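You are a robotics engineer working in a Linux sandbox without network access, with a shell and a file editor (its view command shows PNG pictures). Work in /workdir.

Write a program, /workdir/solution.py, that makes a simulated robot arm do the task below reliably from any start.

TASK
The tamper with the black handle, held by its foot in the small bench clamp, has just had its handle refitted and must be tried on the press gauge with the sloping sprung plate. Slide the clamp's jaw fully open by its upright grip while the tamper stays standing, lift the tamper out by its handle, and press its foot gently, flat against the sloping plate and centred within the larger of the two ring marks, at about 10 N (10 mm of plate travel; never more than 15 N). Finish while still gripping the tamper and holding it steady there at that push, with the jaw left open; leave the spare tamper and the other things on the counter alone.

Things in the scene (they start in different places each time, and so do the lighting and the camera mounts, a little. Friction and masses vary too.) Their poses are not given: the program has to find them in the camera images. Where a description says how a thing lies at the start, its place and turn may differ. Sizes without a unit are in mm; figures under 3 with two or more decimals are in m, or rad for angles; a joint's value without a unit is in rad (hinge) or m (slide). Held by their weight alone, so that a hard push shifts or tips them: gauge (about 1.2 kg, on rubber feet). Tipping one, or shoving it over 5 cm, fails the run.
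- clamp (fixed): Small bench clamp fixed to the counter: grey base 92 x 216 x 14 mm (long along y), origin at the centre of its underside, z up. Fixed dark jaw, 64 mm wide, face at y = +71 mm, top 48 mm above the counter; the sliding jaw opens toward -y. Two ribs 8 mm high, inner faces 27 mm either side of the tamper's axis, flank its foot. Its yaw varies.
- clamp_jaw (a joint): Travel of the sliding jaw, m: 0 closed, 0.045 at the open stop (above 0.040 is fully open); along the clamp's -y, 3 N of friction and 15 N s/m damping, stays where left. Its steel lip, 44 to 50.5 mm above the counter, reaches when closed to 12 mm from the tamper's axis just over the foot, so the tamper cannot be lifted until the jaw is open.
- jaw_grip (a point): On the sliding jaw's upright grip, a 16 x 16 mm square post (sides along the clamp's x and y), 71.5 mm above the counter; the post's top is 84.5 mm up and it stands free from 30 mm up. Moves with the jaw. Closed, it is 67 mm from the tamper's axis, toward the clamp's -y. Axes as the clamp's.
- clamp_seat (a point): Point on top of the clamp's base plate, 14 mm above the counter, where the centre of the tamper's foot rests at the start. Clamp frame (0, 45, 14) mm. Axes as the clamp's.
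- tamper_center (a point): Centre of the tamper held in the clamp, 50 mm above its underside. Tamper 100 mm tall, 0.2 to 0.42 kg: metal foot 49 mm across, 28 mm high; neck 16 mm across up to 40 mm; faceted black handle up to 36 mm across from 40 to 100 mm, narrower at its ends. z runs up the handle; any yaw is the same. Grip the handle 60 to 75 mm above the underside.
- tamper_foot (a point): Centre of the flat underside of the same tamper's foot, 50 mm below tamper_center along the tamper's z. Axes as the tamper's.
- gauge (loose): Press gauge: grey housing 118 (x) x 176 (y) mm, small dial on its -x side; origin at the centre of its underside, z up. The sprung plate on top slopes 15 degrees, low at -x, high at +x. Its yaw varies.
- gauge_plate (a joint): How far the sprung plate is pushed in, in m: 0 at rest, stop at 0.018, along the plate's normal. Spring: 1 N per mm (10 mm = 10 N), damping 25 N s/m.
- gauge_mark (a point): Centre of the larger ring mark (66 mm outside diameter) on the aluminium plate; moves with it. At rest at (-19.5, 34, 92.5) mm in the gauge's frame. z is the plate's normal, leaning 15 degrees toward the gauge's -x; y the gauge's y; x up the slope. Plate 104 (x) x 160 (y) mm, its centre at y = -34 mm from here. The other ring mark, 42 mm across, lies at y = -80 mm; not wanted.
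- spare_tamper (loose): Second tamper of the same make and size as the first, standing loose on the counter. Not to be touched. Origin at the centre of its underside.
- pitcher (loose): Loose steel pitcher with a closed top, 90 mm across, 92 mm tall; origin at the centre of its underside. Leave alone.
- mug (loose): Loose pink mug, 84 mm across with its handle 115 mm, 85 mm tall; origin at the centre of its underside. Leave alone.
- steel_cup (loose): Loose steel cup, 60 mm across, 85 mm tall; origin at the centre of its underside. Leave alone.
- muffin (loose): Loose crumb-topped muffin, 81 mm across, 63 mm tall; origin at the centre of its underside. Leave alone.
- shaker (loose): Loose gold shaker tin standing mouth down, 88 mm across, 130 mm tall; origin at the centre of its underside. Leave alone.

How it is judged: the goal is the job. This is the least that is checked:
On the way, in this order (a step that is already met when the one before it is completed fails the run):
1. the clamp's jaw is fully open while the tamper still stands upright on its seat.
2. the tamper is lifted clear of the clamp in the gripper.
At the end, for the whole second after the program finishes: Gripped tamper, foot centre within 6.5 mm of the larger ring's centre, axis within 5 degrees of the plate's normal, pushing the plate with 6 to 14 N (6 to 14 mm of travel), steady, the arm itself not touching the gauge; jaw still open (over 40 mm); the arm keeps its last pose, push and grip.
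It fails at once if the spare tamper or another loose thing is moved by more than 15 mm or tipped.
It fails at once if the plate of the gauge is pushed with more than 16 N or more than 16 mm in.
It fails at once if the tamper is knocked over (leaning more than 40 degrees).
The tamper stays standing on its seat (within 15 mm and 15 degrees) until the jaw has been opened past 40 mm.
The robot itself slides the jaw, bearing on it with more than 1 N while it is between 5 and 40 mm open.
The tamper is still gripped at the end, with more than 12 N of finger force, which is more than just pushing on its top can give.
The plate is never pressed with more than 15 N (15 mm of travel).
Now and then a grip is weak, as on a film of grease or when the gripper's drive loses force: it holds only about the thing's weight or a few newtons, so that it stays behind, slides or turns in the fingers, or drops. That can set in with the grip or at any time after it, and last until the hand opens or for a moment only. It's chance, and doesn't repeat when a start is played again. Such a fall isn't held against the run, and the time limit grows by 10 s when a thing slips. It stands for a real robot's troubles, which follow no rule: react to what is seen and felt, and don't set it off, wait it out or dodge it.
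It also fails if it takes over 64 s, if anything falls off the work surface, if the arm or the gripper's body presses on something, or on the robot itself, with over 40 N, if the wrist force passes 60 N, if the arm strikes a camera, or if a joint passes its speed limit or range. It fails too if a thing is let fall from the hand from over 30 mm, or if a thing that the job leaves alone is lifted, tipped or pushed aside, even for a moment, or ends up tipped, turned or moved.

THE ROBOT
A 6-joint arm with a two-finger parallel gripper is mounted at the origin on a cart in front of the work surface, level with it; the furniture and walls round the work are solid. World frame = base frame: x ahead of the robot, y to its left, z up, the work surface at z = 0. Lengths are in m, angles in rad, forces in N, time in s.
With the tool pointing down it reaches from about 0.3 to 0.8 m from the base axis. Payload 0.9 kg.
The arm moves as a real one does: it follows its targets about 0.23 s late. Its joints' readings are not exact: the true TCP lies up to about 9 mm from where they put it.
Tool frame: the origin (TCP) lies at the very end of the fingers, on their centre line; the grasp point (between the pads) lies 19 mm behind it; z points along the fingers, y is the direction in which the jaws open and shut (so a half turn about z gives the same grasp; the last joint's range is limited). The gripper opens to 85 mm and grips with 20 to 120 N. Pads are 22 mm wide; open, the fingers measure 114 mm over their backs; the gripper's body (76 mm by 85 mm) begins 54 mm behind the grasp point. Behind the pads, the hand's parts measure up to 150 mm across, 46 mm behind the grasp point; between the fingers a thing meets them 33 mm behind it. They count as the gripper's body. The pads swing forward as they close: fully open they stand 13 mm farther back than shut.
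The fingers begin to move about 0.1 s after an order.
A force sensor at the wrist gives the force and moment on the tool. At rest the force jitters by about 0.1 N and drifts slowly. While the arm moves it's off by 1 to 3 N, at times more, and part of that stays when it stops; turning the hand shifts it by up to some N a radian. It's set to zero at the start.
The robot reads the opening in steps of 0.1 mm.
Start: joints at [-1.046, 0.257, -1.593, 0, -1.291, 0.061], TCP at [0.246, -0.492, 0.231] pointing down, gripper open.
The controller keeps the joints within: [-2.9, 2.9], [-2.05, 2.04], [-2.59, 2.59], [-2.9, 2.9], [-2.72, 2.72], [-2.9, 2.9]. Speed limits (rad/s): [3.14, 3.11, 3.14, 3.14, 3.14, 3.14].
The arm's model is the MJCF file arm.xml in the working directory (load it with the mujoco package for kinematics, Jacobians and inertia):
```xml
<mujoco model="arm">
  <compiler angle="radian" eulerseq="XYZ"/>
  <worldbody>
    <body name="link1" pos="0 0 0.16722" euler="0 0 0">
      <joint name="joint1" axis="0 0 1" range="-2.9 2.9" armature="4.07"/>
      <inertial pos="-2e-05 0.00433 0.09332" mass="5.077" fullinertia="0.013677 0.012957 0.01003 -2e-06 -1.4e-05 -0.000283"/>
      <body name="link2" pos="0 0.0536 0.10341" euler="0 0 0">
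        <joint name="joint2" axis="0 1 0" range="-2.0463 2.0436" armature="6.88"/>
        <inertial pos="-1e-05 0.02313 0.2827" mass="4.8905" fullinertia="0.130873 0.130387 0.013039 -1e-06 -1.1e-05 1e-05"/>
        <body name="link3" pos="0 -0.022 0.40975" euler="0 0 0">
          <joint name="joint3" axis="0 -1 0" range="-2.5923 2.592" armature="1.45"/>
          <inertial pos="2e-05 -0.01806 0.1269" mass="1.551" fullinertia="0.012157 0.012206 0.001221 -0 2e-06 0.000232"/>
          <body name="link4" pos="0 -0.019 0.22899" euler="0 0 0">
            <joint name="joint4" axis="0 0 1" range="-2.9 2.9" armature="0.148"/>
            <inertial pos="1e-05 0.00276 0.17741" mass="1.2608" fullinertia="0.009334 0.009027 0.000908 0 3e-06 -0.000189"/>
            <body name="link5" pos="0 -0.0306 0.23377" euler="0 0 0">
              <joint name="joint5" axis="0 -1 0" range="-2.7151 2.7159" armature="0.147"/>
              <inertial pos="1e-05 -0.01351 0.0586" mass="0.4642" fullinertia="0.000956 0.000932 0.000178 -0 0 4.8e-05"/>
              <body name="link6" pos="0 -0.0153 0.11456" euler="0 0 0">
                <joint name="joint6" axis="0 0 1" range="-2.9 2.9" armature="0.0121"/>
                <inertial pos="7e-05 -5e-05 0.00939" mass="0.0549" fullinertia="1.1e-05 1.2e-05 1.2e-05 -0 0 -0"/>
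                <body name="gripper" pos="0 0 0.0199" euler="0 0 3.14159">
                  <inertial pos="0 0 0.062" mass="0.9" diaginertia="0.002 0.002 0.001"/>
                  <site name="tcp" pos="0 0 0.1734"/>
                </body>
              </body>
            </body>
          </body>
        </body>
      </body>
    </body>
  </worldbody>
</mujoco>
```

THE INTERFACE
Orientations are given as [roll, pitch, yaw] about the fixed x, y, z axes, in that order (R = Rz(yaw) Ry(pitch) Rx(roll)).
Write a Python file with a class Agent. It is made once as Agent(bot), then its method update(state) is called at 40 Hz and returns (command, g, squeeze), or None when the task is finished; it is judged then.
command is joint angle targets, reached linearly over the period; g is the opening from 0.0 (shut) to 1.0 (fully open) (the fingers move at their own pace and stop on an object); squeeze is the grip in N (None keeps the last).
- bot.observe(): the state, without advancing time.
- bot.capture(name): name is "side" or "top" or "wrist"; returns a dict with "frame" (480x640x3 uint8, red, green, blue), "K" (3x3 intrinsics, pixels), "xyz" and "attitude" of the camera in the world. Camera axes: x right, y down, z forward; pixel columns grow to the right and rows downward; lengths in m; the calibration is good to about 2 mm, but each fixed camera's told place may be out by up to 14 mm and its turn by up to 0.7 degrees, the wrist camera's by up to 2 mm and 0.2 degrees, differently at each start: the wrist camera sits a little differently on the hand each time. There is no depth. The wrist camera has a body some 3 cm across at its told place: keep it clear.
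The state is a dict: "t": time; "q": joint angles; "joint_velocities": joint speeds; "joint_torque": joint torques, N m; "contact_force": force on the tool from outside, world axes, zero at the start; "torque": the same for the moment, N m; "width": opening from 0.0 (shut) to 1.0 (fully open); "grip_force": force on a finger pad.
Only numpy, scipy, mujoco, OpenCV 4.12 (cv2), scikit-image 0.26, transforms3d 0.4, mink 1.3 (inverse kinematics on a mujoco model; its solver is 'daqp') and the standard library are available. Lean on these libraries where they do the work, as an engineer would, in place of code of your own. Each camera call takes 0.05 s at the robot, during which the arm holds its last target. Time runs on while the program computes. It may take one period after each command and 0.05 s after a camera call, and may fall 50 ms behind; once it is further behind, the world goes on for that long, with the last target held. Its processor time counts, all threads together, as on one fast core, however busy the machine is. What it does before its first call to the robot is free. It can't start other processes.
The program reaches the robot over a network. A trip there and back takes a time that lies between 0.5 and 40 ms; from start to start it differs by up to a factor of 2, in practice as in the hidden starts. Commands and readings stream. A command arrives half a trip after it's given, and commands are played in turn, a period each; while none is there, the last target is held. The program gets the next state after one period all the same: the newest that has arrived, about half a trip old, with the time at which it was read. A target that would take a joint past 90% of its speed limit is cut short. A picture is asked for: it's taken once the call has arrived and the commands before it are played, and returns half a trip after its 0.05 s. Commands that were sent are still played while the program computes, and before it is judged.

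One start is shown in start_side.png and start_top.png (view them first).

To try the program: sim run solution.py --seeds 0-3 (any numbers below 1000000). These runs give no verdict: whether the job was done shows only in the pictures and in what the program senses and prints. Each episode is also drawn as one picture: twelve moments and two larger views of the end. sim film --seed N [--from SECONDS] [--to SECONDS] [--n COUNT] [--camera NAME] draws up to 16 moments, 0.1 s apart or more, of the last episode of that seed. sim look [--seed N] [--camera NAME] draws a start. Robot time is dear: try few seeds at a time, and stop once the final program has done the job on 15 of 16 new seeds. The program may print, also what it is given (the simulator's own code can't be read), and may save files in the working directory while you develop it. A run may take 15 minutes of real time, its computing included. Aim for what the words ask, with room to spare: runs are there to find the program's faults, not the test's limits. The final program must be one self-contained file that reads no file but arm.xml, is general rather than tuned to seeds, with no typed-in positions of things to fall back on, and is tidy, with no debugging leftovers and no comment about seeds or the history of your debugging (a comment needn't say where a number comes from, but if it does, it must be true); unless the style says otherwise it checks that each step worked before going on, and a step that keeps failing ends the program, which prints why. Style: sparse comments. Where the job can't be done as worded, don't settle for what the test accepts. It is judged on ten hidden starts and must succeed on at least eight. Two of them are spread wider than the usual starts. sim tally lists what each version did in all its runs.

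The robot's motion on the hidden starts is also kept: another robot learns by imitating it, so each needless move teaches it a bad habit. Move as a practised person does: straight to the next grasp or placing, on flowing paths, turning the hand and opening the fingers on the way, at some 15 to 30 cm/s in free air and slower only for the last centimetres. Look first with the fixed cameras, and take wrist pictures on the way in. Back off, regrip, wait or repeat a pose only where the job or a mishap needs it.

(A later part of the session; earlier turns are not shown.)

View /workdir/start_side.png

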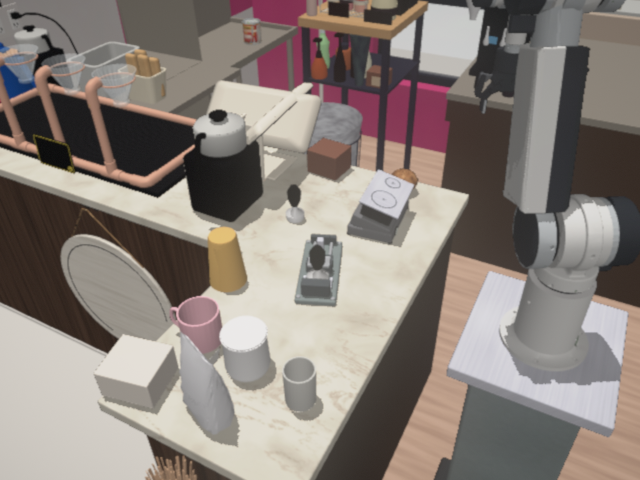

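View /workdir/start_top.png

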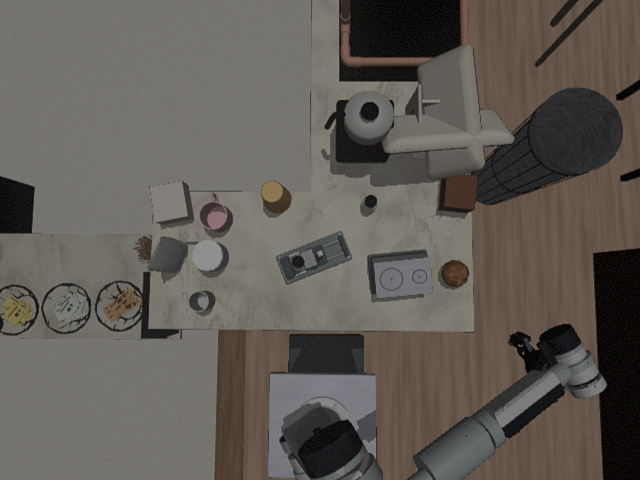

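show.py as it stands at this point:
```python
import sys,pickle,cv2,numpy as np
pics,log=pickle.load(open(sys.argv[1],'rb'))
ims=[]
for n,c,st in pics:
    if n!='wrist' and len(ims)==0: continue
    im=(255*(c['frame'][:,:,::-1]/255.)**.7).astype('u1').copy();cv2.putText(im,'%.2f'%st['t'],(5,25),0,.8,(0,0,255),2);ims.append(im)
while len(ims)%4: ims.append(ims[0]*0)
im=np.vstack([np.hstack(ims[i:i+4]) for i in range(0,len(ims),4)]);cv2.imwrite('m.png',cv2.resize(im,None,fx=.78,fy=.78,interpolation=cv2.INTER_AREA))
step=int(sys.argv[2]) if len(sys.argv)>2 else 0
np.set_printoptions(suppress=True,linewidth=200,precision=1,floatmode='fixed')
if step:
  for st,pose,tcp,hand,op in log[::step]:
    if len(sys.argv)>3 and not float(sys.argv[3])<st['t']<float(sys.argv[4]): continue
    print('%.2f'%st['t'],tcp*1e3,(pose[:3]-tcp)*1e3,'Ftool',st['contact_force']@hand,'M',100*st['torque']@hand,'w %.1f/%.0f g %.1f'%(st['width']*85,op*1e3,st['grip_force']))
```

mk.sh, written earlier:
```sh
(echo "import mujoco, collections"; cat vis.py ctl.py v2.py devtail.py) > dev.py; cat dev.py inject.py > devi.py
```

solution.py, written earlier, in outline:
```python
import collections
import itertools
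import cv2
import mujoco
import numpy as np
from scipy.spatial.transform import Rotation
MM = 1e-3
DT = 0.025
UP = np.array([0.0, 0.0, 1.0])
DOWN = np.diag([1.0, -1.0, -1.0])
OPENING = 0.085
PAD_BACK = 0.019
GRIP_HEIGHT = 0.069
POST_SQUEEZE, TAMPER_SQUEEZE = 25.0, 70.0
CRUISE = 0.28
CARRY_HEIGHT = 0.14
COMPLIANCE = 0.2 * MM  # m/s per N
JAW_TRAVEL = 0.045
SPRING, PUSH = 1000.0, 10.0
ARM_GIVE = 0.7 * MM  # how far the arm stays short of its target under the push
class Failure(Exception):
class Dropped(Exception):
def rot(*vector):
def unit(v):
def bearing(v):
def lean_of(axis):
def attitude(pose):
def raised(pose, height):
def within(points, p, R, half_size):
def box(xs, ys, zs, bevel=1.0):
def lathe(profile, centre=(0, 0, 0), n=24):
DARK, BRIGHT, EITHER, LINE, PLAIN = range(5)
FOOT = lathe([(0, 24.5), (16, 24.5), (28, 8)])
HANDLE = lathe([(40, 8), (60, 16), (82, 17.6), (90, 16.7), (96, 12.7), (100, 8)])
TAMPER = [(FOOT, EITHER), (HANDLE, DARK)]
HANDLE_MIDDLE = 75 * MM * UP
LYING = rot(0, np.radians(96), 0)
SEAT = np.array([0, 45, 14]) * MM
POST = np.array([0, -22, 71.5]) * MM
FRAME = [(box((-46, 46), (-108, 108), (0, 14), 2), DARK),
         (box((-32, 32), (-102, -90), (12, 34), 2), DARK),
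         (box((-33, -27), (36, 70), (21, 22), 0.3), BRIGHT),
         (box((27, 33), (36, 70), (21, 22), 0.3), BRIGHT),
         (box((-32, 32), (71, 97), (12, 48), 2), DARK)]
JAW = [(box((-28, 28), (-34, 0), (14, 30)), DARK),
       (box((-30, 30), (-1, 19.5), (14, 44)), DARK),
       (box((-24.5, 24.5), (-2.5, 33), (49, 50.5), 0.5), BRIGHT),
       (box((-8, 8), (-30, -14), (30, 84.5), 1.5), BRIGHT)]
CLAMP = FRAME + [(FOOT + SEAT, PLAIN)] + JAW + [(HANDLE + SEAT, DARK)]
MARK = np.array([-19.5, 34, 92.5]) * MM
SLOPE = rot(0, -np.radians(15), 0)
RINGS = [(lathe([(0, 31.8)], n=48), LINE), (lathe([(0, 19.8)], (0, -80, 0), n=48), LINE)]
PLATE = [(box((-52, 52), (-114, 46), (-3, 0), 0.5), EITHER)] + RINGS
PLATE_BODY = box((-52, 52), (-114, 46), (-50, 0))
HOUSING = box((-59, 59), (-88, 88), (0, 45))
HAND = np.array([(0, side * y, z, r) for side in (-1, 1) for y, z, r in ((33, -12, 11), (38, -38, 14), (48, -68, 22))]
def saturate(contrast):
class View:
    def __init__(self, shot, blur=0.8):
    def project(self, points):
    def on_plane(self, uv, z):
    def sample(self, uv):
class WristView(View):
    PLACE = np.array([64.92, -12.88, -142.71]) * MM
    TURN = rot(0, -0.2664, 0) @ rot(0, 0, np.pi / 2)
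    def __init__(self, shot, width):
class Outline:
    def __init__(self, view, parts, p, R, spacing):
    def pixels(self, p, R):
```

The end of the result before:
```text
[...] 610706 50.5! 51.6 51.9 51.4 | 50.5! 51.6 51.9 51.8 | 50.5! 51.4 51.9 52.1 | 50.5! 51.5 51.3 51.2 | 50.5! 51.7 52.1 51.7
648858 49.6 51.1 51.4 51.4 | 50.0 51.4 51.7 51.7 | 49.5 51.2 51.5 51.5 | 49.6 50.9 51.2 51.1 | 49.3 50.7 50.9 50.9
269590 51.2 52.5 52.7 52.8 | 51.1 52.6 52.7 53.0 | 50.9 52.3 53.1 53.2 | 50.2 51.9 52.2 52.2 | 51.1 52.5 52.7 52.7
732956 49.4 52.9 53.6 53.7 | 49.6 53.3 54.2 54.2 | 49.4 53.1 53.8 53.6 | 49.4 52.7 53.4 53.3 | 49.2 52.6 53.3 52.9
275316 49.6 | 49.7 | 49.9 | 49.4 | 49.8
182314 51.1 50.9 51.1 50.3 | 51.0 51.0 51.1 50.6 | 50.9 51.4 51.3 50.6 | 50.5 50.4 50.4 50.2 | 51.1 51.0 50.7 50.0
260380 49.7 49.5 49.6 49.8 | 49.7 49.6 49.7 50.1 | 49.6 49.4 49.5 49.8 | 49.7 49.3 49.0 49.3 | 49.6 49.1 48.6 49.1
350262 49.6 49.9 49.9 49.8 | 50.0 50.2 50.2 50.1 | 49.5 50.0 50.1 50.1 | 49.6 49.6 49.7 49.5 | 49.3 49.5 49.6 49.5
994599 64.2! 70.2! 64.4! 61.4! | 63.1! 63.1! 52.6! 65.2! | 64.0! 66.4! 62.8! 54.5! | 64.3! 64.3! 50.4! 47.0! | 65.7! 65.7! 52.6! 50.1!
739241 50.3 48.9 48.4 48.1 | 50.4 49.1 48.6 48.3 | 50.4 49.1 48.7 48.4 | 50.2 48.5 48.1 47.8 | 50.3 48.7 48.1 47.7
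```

```bash
cd /workdir; cat > t6.py <<'E'
import glob,pickle,numpy as np,cv2
import solution as S
from solution import *
np.set_printoptions(suppress=True,precision=1,linewidth=200)
D=[]
for f in sorted(glob.glob('data/run_*')):
    pics,log=pickle.load(open(f,'rb'));k,c,st=pics[-1]
    if k!='wrist' or not 32<st['width']*85<35: continue
    v=WristView(c,.0333);a=S.Agent(None);a.held=(np.array([0,0,.052]),DOWN)
    ez=-v.hand[:,2];ey=-v.hand[:,0];a.plate=Fit(v.tcp+v.hand@[0,0,.053],np.c_[np.cross(ey,ez),ey,ez],1)
    fit=a.see_plate(v,12)
    if fit.quality>.9: D.append((v,(fit.p-v.tcp)@v.hand))
print(np.array([t[2] for v,t in D])*1e3)
def test(prof):
    H=[(lathe(prof),DARK)];out=[]
    for v,t in D:
        p,R=v.tcp+v.hand@[0,0,.051],v.hand@DOWN
        for i in range(3): p,_,q=refine(v,H,p,R,[.001]*3+[1e-4]*3,(16,10,6,3),4.)
        out.append(np.r_[((p-v.tcp)@v.hand-t)*1e3,q*100])
    return np.array(out)
for prof in ([(40,8),(60,16),(82,17.6),(90,16.7),(96,12.7),(100,8)],[(40,8),(60,16),(82,17.6),(90,16.7),(96,13.7),(100,10)],[(40,8),(60,16.5),(82,17.6),(90,17),(96,14),(100,11)],[(40,8),(60,16.5),(82,17.6),(92,17),(100,11)],[(40,8),(60,17),(82,17.6),(92,17),(100,12)],[(40,8),(60,16.5),(82,17.6),(92,16.5),(100,12.5)]):
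    o=test(prof);print(prof,o.mean(0),o.std(0),o[:,3].min())
E
python t6.py
```

```text
[52.5 49.  48.8 48.5 48.2 48.7 48.4 48.6 48.6 48.5 50.  49.3 48.7 49.  47.9 53.5 50.9 48.7 49.2 52.3 49.6 51.7 48.8 49.3 49.8 48.  47.9]
[(40, 8), (60, 16), (82, 17.6), (90, 16.7), (96, 12.7), (100, 8)] [ 0.6 -0.4  1.2 74.7] [0.8 0.3 1.  4.2] 65.84802865982056
[(40, 8), (60, 16), (82, 17.6), (90, 16.7), (96, 13.7), (100, 10)] [-0.2 -0.1  3.5 69.9] [0.7 0.3 0.9 5.4] 56.603771448135376
[(40, 8), (60, 16.5), (82, 17.6), (90, 17), (96, 14), (100, 11)] [-1.5  0.   5.5 76.7] [0.7 0.3 0.8 2.7] 71.15384340286255
[(40, 8), (60, 16.5), (82, 17.6), (92, 17), (100, 11)] [-1.4 -0.1  5.4 74.6] [0.7 0.4 1.  3.3] 64.04908299446106
[(40, 8), (60, 17), (82, 17.6), (92, 17), (100, 12)] [-3.2  0.3  8.6 77.5] [1.  0.4 1.9 5.3] 54.72574234008789
[(40, 8), (60, 16.5), (82, 17.6), (92, 16.5), (100, 12.5)] [-2.3  0.2  7.9 74. ] [1.3 0.4 2.7 6. ] 54.65052127838135
```

```bash
cd /workdir; sh mk.sh
cat >> devi.py <<'E'
_C=Agent
class Agent(_C):
    _once=False
    def still_held(s,v):
        r=super().still_held(v)
        if s._f[3]=='alarm' and not s._once: s._once=True; return False
        return r
E
cat > inject.json <<'E'
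{"(426,-215)":["none",0,null,"none",0], "(439,-101)":["none",0,null,"alarm",0], "(523,96)":["carry",0.9,0.4,"drive",4], "(587,-10)":["line_up",0.5,null,"drive",2.5]}
E
sim run devi.py --seeds 109,2,5,6
```

```text
seed 109: ran (12.82 s)
  peaks (forces smoothed over 0.04 s; joint_speed as a share of its limit): {'wrist_N': 15.19, 'joint_speed': 0.34}
  printed:
    /workdir/data/run_1799219645840523555.pkl
    FAULT ['none', 0, None, 'none', 0]
    4.72 jaw 45.5 [ 427.8 -211.7    2.9] 0.71
    6.92 held True [-1.   2.2 50.3] [ 0.1 -0.2]
    9.10 held True [-0.8  2.3 50. ] [ 0.1 -0.2]
    9.10 plate [-0.8  2.7  3.3] 1.0
    9.57 held True [-0.9  2.3 50.2] [ 0.1 -0.2]
    9.57 plate [-0.8  0.4 -0.3] 0.99
    11.12 held True [-1.   2.2 50.2] [ 0.1 -0.2]
    11.12 plate [-0.   0.3 -9.6] 1.0
    Holding 10.0 N, 0.4 mm off centre.
seed 2: ran (19.43 s)
  peaks (forces smoothed over 0.04 s; joint_speed as a share of its limit): {'wrist_N': 20.83, 'joint_speed': 0.35}
  printed:
    /workdir/data/run_1799219646343232820.pkl
    FAULT ['none', 0, None, 'alarm', 0]
    5.12 jaw 45.5 [ 439. -101.    2.] 0.71
    7.28 held True [ 0.1  0.7 49.4] [ 0. -0.]
    The tamper is slipping; setting it down to grip it again.
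    10.62 held False [-1.5  0.6 63.2] [ 0.  -0.1]
    The tamper is slipping; setting it down to grip it again.
    14.01 held True [-0.6  0.6 49.7] [ 0.1 -0. ]
    15.70 held True [-0.4  0.9 53.7] [ 0.1 -0. ]
    15.70 plate [-1.1  1.5  3.4] 1.0
    16.18 held True [-0.7  1.1 54.5] [ 0.1 -0. ]
    16.18 plate [-0.2 -0.2 -0.5] 1.0
    17.74 held True [-0.9  1.1 54.7] [ 0.1 -0. ]
    17.74 plate [ 0.   0.2 -9.4] 0.98
    Holding 10.1 N, 0.4 mm off centre.
seed 5: ran (58.16 s, 0.19 s of it while the program computed)
  peaks (forces smoothed over 0.04 s; joint_speed as a share of its limit): {'wrist_N': 21.13, 'joint_speed': 0.48}
  printed:
    /workdir/data/run_1799219645690569675.pkl
    FAULT ['carry', 0.9, 0.4, 'drive', 4]
    5.79 jaw 45.5 [523.   97.    1.7] 0.92
    7.96 held True [ 0.2  1.2 51. ] [-0. -0.]
    8.88 fault on
    9.30 fault off
    The tamper is out of the fingers; looking for it.
    15.52 inspect [364.5  88.7  42.1] [432.2  71.5  28.6] [-97.2  21.3 -10.2] 0.58
    15.52 clearest [367.4  85.7   7. ] [167.6  -3.4 -15.6] 48.76
    The tamper is out of the fingers; looking for it.
    31.38 inspect [361.6  85.8  42.1] [428.6  68.4  28.3] [-97.5  19.9 -10.1] 0.59
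    31.38 clearest [363.5  81.6   6.8] [168.5  -3.2 -15.7] 48.48
    40.03 clearest [365.9  90.6  69.4] [128.5  62.5  49.5] 21.8
    49.66 inspect [374.9  79.3   2.1] [377.7  83.3   2.3] [ -1.5  -0.3 100. ] 0.84
    49.66 clearest [376.9  83.1  52.3] [-63.4   0.2  -0.8] 73.35
    52.42 held True [-1.3  1.3 52.4] [ 0.  -0.1]
    54.19 held True [-1.6  1.4 53.1] [ 0.  -0.1]
    54.19 plate [ 2.6 -6.6  1.9] 1.0
    54.66 held True [-1.6  1.4 53.2] [ 0.  -0.1]
    54.66 plate [-0.2 -0.2  0.4] 1.0
    56.48 held True [-1.6  1.3 53.1] [ 0.  -0.1]
    56.48 plate [ 0.2  0.2 -9.2] 1.0
    Holding 10.0 N, 0.4 mm off centre.
seed 6: ran (17.37 s)
  peaks (forces smoothed over 0.04 s; joint_speed as a share of its limit): {'wrist_N': 18.01, 'joint_speed': 0.26}
  printed:
    /workdir/data/run_1799219645922138796.pkl
    FAULT ['line_up', 0.5, None, 'drive', 2.5]
    5.80 jaw 45.0 [587.8  -9.    4.3] 0.81
    7.97 held True [ 0.4  1.  49.4] [ 0.  -0.1]
    9.87 held True [ 0.6  1.  49. ] [ 0.  -0.1]
    9.87 plate [-0.6 -1.2  1.9] 1.0
    10.33 held True [ 0.6  1.  48.9] [ 0.  -0.1]
    10.33 plate [-0.2 -0.2  0.5] 1.0
    10.43 fault on
    The tamper is slipping; setting it down to grip it again.
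    12.22 fault off
    13.62 held True [ 0.5  1.1 48.9] [-0.  0.]
    13.62 held True [ 0.5  1.2 48.9] [-0.  0.]
    13.62 plate [-0.   0.1 -0.1] 1.0
    14.17 held True [ 0.5  1.2 49.1] [-0.  0.]
    14.17 plate [ 0. -0. -0.] 1.0
    15.68 held True [ 0.6  1.2 48.7] [-0.  0.]
    15.68 plate [ 0.1  0.1 -9.4] 1.0
    Holding 9.3 N, 0.8 mm off centre.
seed 2 drawn, picture: /workdir/pics/film_59_2.png
seed 5 drawn, picture: /workdir/pics/film_59_5.png
seed 6 drawn, picture: /workdir/pics/film_59_6.png
seed 109 drawn, picture: /workdir/pics/film_59_109.png
4 run
```

```bash
cd /workdir; python show.py data/run_1799219646343232820.pkl 4 9.3 15.8 | cut -c1-150; echo; python show.py data/run_1799219645690569675.pkl 4 21 26| cut -c1-150
```

```text
9.34 [428.2 -60.2  66.1] [-0.3  0.0  0.2] Ftool [ 0.4  0.3 -0.1] M [-1.1 -2.2 -0.5] w 47.7/52 g 0.0
9.52 [428.2 -60.2  66.1] [-0.3 -0.1  0.1] Ftool [ 0.4  0.4 -0.3] M [ 0.2 -1.2 -1.3] w 51.9/52 g 0.0
9.62 [428.2 -60.2  66.1] [-0.5 -0.4 -0.2] Ftool [ 0.5  0.3 -0.1] M [-0.1 -1.3 -0.6] w 51.9/52 g 0.0
9.72 [428.2 -60.2  66.1] [-0.6 -0.5 -0.3] Ftool [ 0.5  0.2 -0.4] M [-0.1 -0.9 -1.1] w 51.9/52 g 0.0
9.82 [428.3 -60.2  66.1] [-0.6 -0.5 -0.3] Ftool [0.4 0.5 0.1] M [-0.3 -1.3 -0.2] w 51.9/0 g 0.0
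9.92 [428.2 -60.2  66.1] [-0.6 -0.5 -0.3] Ftool [0.7 0.5 0.1] M [ 1.5 -0.9 -0.2] w 48.4/0 g 0.0
10.02 [428.2 -60.3  65.9] [-0.5 -0.5 -0.1] Ftool [ -1.9   2.3 -14.7] M [-16.7 -28.6   3.9] w 34.1/0 g 35.2
10.12 [428.2 -60.3  66.1] [-0.6 -0.5  0.2] Ftool [ -2.5  -0.0 -20.8] M [  6.8 -44.1   1.1] w 33.4/0 g 67.3
10.22 [427.9 -60.3  65.8] [-0.2 -0.7  2.5] Ftool [ 0.4  0.8 -2.4] M [ 5.9 -2.6  0.0] w 33.4/0 g 70.4
10.32 [427.6 -60.5  65.8] [ 0.3 -1.2 10.1] Ftool [ 0.4 -0.6  0.7] M [ 9.6 -3.9 -0.2] w 34.4/0 g 14.8
10.42 [425.7 -60.7  66.1] [ 2.4 -1.9 20.5] Ftool [ 0.5 -0.1  0.9] M [11.2 -2.5 -0.7] w 34.5/0 g 10.0
10.52 [424.6 -61.3  70.6] [ 3.7 -2.1 23.6] Ftool [-0.2 -0.9  1.4] M [14.8 -2.5 -0.1] w 34.5/0 g 9.6
10.62 [426.2 -62.2  79.6] [ 2.1 -1.4 16.5] Ftool [0.1 0.1 1.2] M [-6.6 -1.3 -0.2] w 34.5/0 g 7.7
10.78 [427.8 -63.1  90.6] [ 0.7 -0.6  4.6] Ftool [0.5 1.0 0.6] M [-9.1 -1.7 -1.1] w 34.4/0 g 9.5
10.88 [428.0 -63.4  93.2] [ 0.8 -0.8 -0.7] Ftool [0.6 1.4 0.8] M [-8.8 -2.4 -1.0] w 34.4/0 g 9.9
10.98 [428.2 -63.6  93.7] [ 1.0 -1.1 -3.9] Ftool [0.4 0.5 1.0] M [-7.8 -6.6 -1.4] w 34.4/0 g 9.9
11.08 [428.2 -63.9  93.7] [ 1.1 -1.0 -4.7] Ftool [ 0.1  0.4 -0.1] M [ -3.2 -14.8  -1.2] w 34.4/0 g 10.0
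11.18 [429.1 -64.3  93.3] [ 0.2 -0.6 -4.8] Ftool [ 0.3  1.1 -0.9] M [-18.0  -5.7  -1.2] w 34.4/0 g 10.1
11.28 [429.7 -64.6  91.9] [-0.4 -0.3 -4.4] Ftool [-0.3  1.6 -1.6] M [-19.4  -3.0  -0.8] w 34.4/0 g 10.4
11.38 [430.1 -64.8  90.5] [-0.8 -0.1 -4.5] Ftool [ 0.9  1.7 -0.8] M [-19.2  -3.5  -1.1] w 34.4/0 g 10.6
11.48 [430.6 -64.8  89.3] [-1.3 -0.1 -5.0] Ftool [ 0.5  1.4 -1.0] M [-18.5  -2.7  -1.6] w 34.4/0 g 10.9
11.58 [431.1 -64.9  88.1] [-1.8 -0.0 -5.4] Ftool [ 0.5  1.0 -0.3] M [-17.3  -1.9  -1.0] w 34.4/0 g 11.1
11.68 [430.7 -64.9  86.2] [-1.4 -0.1 -5.1] Ftool [ 0.7  0.3 -0.8] M [ 3.3 -2.0  0.1] w 34.4/0 g 11.4
11.78 [430.7 -64.9  84.4] [-1.3 -0.1 -4.6] Ftool [ 0.7 -1.0 -1.6] M [15.7 -0.7 -0.6] w 34.4/0 g 10.7
11.88 [430.3 -64.8  82.6] [-1.0 -0.1 -3.5] Ftool [ 0.9 -0.9 -1.0] M [19.6 -0.6 -0.5] w 34.4/0 g 10.0
11.98 [429.9 -64.8  81.1] [-0.6 -0.1 -2.1] Ftool [ 0.3 -0.8 -1.4] M [20.3  0.0  0.0] w 34.5/0 g 9.9
12.08 [429.7 -64.8  80.1] [-0.3 -0.1 -1.1] Ftool [ 0.6 -1.2 -0.7] M [20.8 -0.7 -0.6] w 34.5/0 g 9.9
12.18 [429.5 -64.8  79.6] [-0.2 -0.2 -0.6] Ftool [ 0.4 -1.3 -0.8] M [21.1 -0.4  0.2] w 34.5/0 g 9.9
12.28 [429.5 -64.8  79.3] [-0.2 -0.2 -0.3] Ftool [ 0.6 -1.0 -0.9] M [22.1 -0.1 -0.1] w 34.5/0 g 9.9
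12.38 [429.4 -64.8  79.2] [-0.1 -0.2 -0.2] Ftool [ 0.6 -1.1 -0.9] M [21.3 -0.6 -0.1] w 34.5/52 g 9.9
12.48 [429.3 -64.8  79.0] [ 0.1 -0.2 -0.0] Ftool [ 1.0 -0.3  0.2] M [ 4.0  0.1 -0.9] w 38.0/52 g 0.0
12.66 [428.9 -64.7  78.7] [ 0.4 -0.1  0.1] Ftool [0.6 0.2 0.0] M [ 0.3 -1.1 -1.6] w 51.9/52 g 0.0
12.76 [428.9 -64.7  78.7] [ 0.3  0.9 -2.8] Ftool [ 0.7  0.3 -0.1] M [ 1.2 -0.9 -1.5] w 51.9/52 g 0.0
12.86 [429.1 -64.7  78.4] [-0.1  3.0 -8.5] Ftool [ 0.3  0.2 -0.4] M [-0.5 -1.4 -1.2] w 51.9/52 g 0.0
12.96 [429.3 -64.7  76.2] [ -0.4   4.3 -10.0] Ftool [ 0.7 -0.3 -0.4] M [ 0.3 -0.0 -1.1] w 51.9/52 g 0.0
13.06 [428.8 -64.1  72.3] [ 0.1  3.8 -6.5] Ftool [ 0.7 -0.1 -0.0] M [ 0.7 -0.7 -0.9] w 51.9/52 g 0.0
13.16 [428.5 -62.7  69.0] [ 0.3  2.3 -3.2] Ftool [ 0.7  0.1 -0.1] M [ 0.3 -1.7 -1.0] w 51.9/0 g 0.0
13.26 [428.6 -61.6  67.3] [ 0.3  1.2 -1.5] Ftool [-0.4  0.2 -0.3] M [ 0.5 -0.9 -0.4] w 51.9/0 g 0.0
13.36 [428.8 -60.9  66.6] [ 0.1  0.6 -0.8] Ftool [0.5 0.2 0.1] M [ 0.6 -1.1 -1.1] w 41.3/0 g 0.0
13.46 [429.2 -60.7  66.6] [-0.3  0.4 -0.6] Ftool [ -0.2  -0.1 -13.6] M [-12.7 -18.1   2.5] w 33.4/0 g 68.0
13.56 [429.2 -60.7  66.6] [-0.3  0.4 -0.0] Ftool [  0.4   0.3 -12.3] M [-18.3  -6.1   3.3] w 33.4/0 g 68.1
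13.66 [429.2 -60.7  66.6] [-0.2 -0.1  4.7] Ftool [  0.3   0.2 -12.3] M [-19.1  -4.6   2.9] w 33.4/0 g 68.1
13.76 [429.2 -60.7  66.6] [-0.0 -1.0 14.5] Ftool [  0.4   0.2 -12.3] M [-18.0  -5.1   2.8] w 33.4/0 g 68.1
13.86 [427.2 -60.6  67.4] [ 2.2 -2.1 23.5] Ftool [ 1.1 -0.1  4.1] M [ 4.7 -0.7 -0.5] w 33.4/0 g 69.6
13.96 [425.6 -60.5  73.1] [ 3.9 -2.6 22.4] Ftool [-0.4  0.5  3.3] M [-1.2 -2.3 -0.5] w 33.4/0 g 69.8
14.12 [428.9 -61.4  87.5] [ 0.6 -1.7  9.3] Ftool [ 0.3 -0.4  2.8] M [ 2.3 -0.6 -0.2] w 33.4/0 g 69.8
14.22 [429.3 -62.3  91.9] [ 0.2 -0.9 12.7] Ftool [0.2 0.6 3.3] M [ 2.5 -0.9  0.1] w 33.4/0 g 69.8
14.32 [429.0 -62.8  95.4] [ 0.6 -0.3 28.1] Ftool [ 0.0 -0.4  4.2] M [ 0.9 -1.1 -0.9] w 33.4/0 g 69.8
14.43 [428.7 -63.1 102.9] [ 0.9  0.0 46.6] Ftool [1.1 0.1 4.2] M [ 1.3 -1.7 -0.2] w 33.4/0 g 69.8
14.53 [429.1 -63.3 117.4] [ 0.5  1.6 55.6] Ftool [0.5 1.8 4.8] M [ 1.0 -1.1 -0.4] w 33.4/0 g 69.8
14.62 [429.9 -63.4 137.1] [-0.3 10.5 49.2] Ftool [-0.3  0.5  2.7] M [ 1.3 -2.2 -1.2] w 33.4/0 g 69.8
14.72 [430.5 -62.8 157.1] [-0.8 29.1 32.3] Ftool [0.7 0.6 1.8] M [-0.9  6.7 -0.3] w 33.4/0 g 69.8
14.82 [430.7 -56.3 172.1] [-1.0 49.2 17.0] Ftool [1.4 0.7 2.6] M [-2.4  7.5 -0.9] w 33.4/0 g 69.8
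14.93 [432.5 -41.9 182.4] [-2.6 62.8  6.4] Ftool [0.6 1.3 1.9] M [ 6.1  9.8 -0.9] w 33.4/0 g 69.8
15.03 [432.4 -20.6 187.5] [-2.4 69.5  0.9] Ftool [2.0 1.9 2.3] M [-5.6  3.0 -0.9] w 33.4/0 g 69.8
15.12 [432.6   4.1 189.4] [-2.5 72.8 -1.3] Ftool [0.0 0.5 1.3] M [-8.9 -0.6 -1.5] w 33.4/0 g 69.8
15.22 [432.9  30.2 190.2] [-2.7 74.7 -2.4] Ftool [ 0.3 -0.2  2.5] M [-11.7  -3.6  -0.8] w 33.4/0 g 69.8
15.32 [433.2  57.2 190.4] [-2.9 75.7 -3.0] Ftool [-0.2  1.4  1.5] M [-15.3  -3.2  -1.1] w 33.4/0 g 69.8
15.43 [433.5  84.6 190.3] [-3.0 74.1 -3.2] Ftool [0.4 0.3 2.3] M [-16.5  -4.8  -1.2] w 33.5/0 g 52.1
15.53 [433.6 111.9 190.2] [-3.0 64.2 -3.2] Ftool [2.2 2.1 3.5] M [-21.5  -7.8  -0.9] w 33.2/0 g 69.6
15.62 [433.6 137.3 191.3] [-3.0 46.0 -4.4] Ftool [0.7 1.0 1.9] M [-25.7  -9.9  -0.5] w 33.2/0 g 69.6

21.06 [367.2  86.1  31.2] [ 0.2 -0.3 -4.7] Ftool [-3.1 -2.9  0.2] M [14.8 -0.9 -4.5] w 60.0/60 g 0.0
21.16 [367.4  85.9  29.2] [-0.0 -0.2 -5.2] Ftool [-3.3 -2.9 -0.1] M [16.5 -1.1 -4.3] w 60.0/60 g 0.0
21.26 [367.7  86.0  27.7] [-0.3 -0.2 -7.5] Ftool [-3.6 -2.3 -0.5] M [15.3 -3.1 -5.2] w 60.0/60 g 0.0
21.36 [367.8  86.0  25.3] [-0.4 -0.2 -7.8] Ftool [-3.7 -1.8 -0.3] M [15.2 -1.1 -3.9] w 60.0/60 g 0.0
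21.46 [367.6  85.8  22.3] [-0.2 -0.1 -5.3] Ftool [-3.3 -2.6  0.5] M [14.2 -1.4 -5.1] w 60.0/60 g 0.0
21.56 [367.3  85.7  19.7] [ 0.1  0.1 -3.3] Ftool [-2.5 -2.7 -0.1] M [15.3  0.2 -3.8] w 60.0/60 g 0.0
21.66 [367.3  85.7  18.2] [ 0.1  0.1 -2.9] Ftool [-3.0 -3.2  0.2] M [16.6  0.3 -3.2] w 60.0/60 g 0.0
21.76 [367.4  85.7  17.2] [-0.1  0.0 -3.5] Ftool [-3.0 -2.8  0.1] M [12.9  1.5 -3.4] w 60.0/60 g 0.0
21.86 [367.5  85.8  16.0] [-0.1 -0.0 -4.0] Ftool [-3.2 -2.6  0.3] M [13.1  0.8 -3.6] w 60.0/60 g 0.0
21.96 [367.5  85.8  14.6] [-0.1 -0.0 -4.2] Ftool [-3.2 -2.8  0.2] M [14.4 -0.5 -4.3] w 60.0/60 g 0.0
22.06 [367.4  85.8  13.0] [-0.1 -0.0 -4.2] Ftool [-3.0 -3.0  0.2] M [16.1  0.2 -2.8] w 60.0/60 g 0.0
22.16 [367.4  85.7  11.4] [-0.0  0.0 -3.8] Ftool [-2.9 -2.3  0.4] M [12.5  1.0 -3.9] w 60.0/60 g 0.0
22.26 [367.4  85.7   9.9] [ 0.0  0.0 -2.8] Ftool [-2.9 -2.3 -0.2] M [12.7  2.0 -3.9] w 60.0/60 g 0.0
22.36 [367.3  85.7   8.7] [ 0.0  0.0 -1.6] Ftool [-2.9 -2.5 -0.2] M [16.4 -1.3 -3.9] w 60.0/60 g 0.0
22.46 [367.3  85.7   7.9] [ 0.1  0.0 -0.8] Ftool [-3.1 -2.9 -0.1] M [17.0 -0.0 -3.6] w 60.0/60 g 0.0
22.56 [367.4  85.7   7.5] [ 0.0  0.0 -0.4] Ftool [-2.9 -3.0  0.1] M [16.7  1.8 -1.8] w 60.0/60 g 0.0
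22.66 [367.4  85.7   7.3] [-0.0 -0.0 -0.2] Ftool [-2.6 -2.7  0.0] M [15.0  1.0 -2.2] w 60.0/60 g 0.0
22.76 [367.4  85.8   7.2] [-0.0 -0.0 -0.1] Ftool [-2.9 -2.8  0.1] M [15.2  1.3 -2.5] w 60.0/0 g 0.0
22.86 [367.4  85.8   7.1] [-0.0 -0.0 -0.1] Ftool [-2.8 -2.4  0.3] M [14.9  1.5 -3.3] w 53.0/0 g 0.0
22.96 [367.4  85.8   7.1] [-0.1 -0.1 -0.1] Ftool [-0.9  1.1 -1.3] M [-47.4  28.5  -1.8] w 38.2/0 g 1.6
23.06 [367.9  86.0   7.3] [-0.5 -0.3 -0.1] Ftool [-6.8 -2.9 -6.7] M [ 21.1 -66.2   0.3] w 32.6/0 g 68.4
23.16 [368.0  86.0   7.3] [-0.6 -0.3  0.9] Ftool [-6.9 -3.0 -6.8] M [ 22.5 -71.6   1.0] w 32.6/0 g 68.4
23.26 [367.9  86.0   7.2] [-0.5 -0.3  7.7] Ftool [-2.8 -2.2  0.3] M [ 6.6 -9.3 -3.4] w 33.1/0 g 37.7
23.36 [366.8  85.4   7.3] [ 0.6  0.3 22.4] Ftool [-3.9 -2.2  0.8] M [  3.0 -16.8  -4.3] w 34.1/0 g 12.0
23.46 [364.0  83.2  11.2] [ 3.4  2.6 38.9] Ftool [-2.7 -2.7  1.7] M [21.2 -3.6 -4.0] w 34.1/0 g 8.1
23.56 [364.8  82.3  22.6] [ 2.6  3.4 48.9] Ftool [-1.6 -2.4  0.9] M [ 6.0 -5.0 -3.7] w 33.7/0 g 6.4
23.66 [366.7  82.4  39.1] [ 0.7  3.4 43.3] Ftool [-0.8 -2.5  2.0] M [12.9  1.3 -1.8] w 21.4/52 g 0.0
23.76 [367.2  82.4  56.2] [ 0.2  3.4 30.8] Ftool [-2.2 -3.0  0.7] M [13.7 -1.5 -4.0] w 7.2/52 g 0.0
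23.86 [367.4  82.9  69.2] [ 0.0  2.9 32.7] Ftool [-1.9 -2.1  0.3] M [13.3  2.1 -2.4] w 21.2/52 g 0.0
23.96 [366.5  82.7  79.4] [ 0.9  3.1 47.5] Ftool [-1.4 -3.7 -0.2] M [15.3  4.6 -1.6] w 36.0/52 g 0.0
24.06 [366.1  82.4  93.2] [ 1.3  3.3 63.2] Ftool [-2.5 -2.4  0.6] M [17.1  4.9 -1.1] w 50.6/52 g 0.0
24.16 [366.7  82.5 113.3] [ 0.7  3.3 72.7] Ftool [-2.5 -4.2  1.4] M [14.8  4.0 -1.5] w 51.9/52 g 0.0
24.26 [367.7  82.8 138.0] [-0.3  2.8 73.0] Ftool [-2.2 -2.2  0.4] M [14.6  0.9 -2.5] w 51.9/85 g 0.0
24.36 [368.5  83.2 164.6] [-1.7 -0.2 61.4] Ftool [-1.7 -2.8  0.5] M [12.8  2.1 -3.0] w 52.5/85 g 0.0
24.46 [368.6  83.4 188.8] [-3.6 -9.1 41.8] Ftool [-3.2 -1.5  0.7] M [13.6 -0.0 -3.3] w 66.1/85 g 0.0
24.56 [367.5  82.1 206.7] [ -5.5 -22.3  24.0] Ftool [-3.0 -2.0  0.3] M [10.8  0.1 -4.3] w 79.6/85 g 0.0
24.66 [365.4  75.9 217.4] [ -7.0 -33.1  13.4] Ftool [-2.7 -1.8  0.0] M [12.8 -0.1 -2.8] w 85.0/85 g 0.0
24.76 [362.8  64.9 223.2] [ -8.1 -39.3   7.5] Ftool [-3.0 -1.5  1.2] M [11.1 -3.0 -6.2] w 85.0/85 g 0.0
24.86 [360.4  51.0 226.8] [ -9.2 -42.6   3.9] Ftool [-3.6 -3.4  0.3] M [15.0 -3.2 -5.8] w 85.0/85 g 0.0
24.96 [358.3  35.6 229.9] [-10.8 -44.5   0.9] Ftool [-4.1 -1.4 -0.8] M [18.0 -5.4 -6.1] w 85.0/85 g 0.0
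25.06 [355.4  19.2 231.2] [-11.5 -45.2  -0.4] Ftool [-2.8 -1.6  0.9] M [18.2 -8.6 -8.0] w 85.0/85 g 0.0
25.16 [351.8   2.2 231.4] [-11.6 -45.5  -0.7] Ftool [-6.1 -2.8  0.9] M [ 17.4 -10.0  -9.6] w 85.0/85 g 0.0
25.26 [348.2 -14.9 231.5] [-11.6 -45.6  -0.7] Ftool [-4.7 -1.1  0.4] M [ 18.6 -14.6 -10.7] w 85.0/85 g 0.0
25.36 [343.9 -32.1 230.7] [-10.9 -45.6   0.1] Ftool [-4.7 -0.3 -0.1] M [ 16.3 -17.1 -12.0] w 85.0/85 g 0.0
25.46 [339.0 -49.2 229.4] [ -9.6 -45.6   1.4] Ftool [-4.5 -0.6  1.4] M [ 18.5 -17.4 -12.2] w 85.0/85 g 0.0
25.56 [335.3 -66.2 230.3] [ -9.5 -45.8   0.4] Ftool [-4.0  0.4  0.1] M [ 15.6 -22.4 -14.2] w 85.0/85 g 0.0
25.66 [331.8 -83.3 230.9] [ -9.6 -45.9  -0.1] Ftool [-4.8  1.8  0.8] M [ 14.8 -23.5 -15.1] w 85.0/85 g 0.0
25.76 [ 328.2 -100.4  230.9] [ -9.6 -46.0  -0.1] Ftool [-5.3 -0.6 -0.9] M [ 13.1 -28.2 -16.7] w 85.0/85 g 0.0
25.86 [ 324.5 -117.4  230.9] [ -9.6 -46.2  -0.2] Ftool [-4.6  1.6 -0.4] M [ 10.8 -27.9 -17.0] w 85.0/85 g 0.0
25.96 [ 320.9 -134.5  231.0] [ -9.6 -46.3  -0.2] Ftool [-5.9 -0.3  0.6] M [  7.3 -27.4 -17.5] w 85.0/85 g 0.0
```

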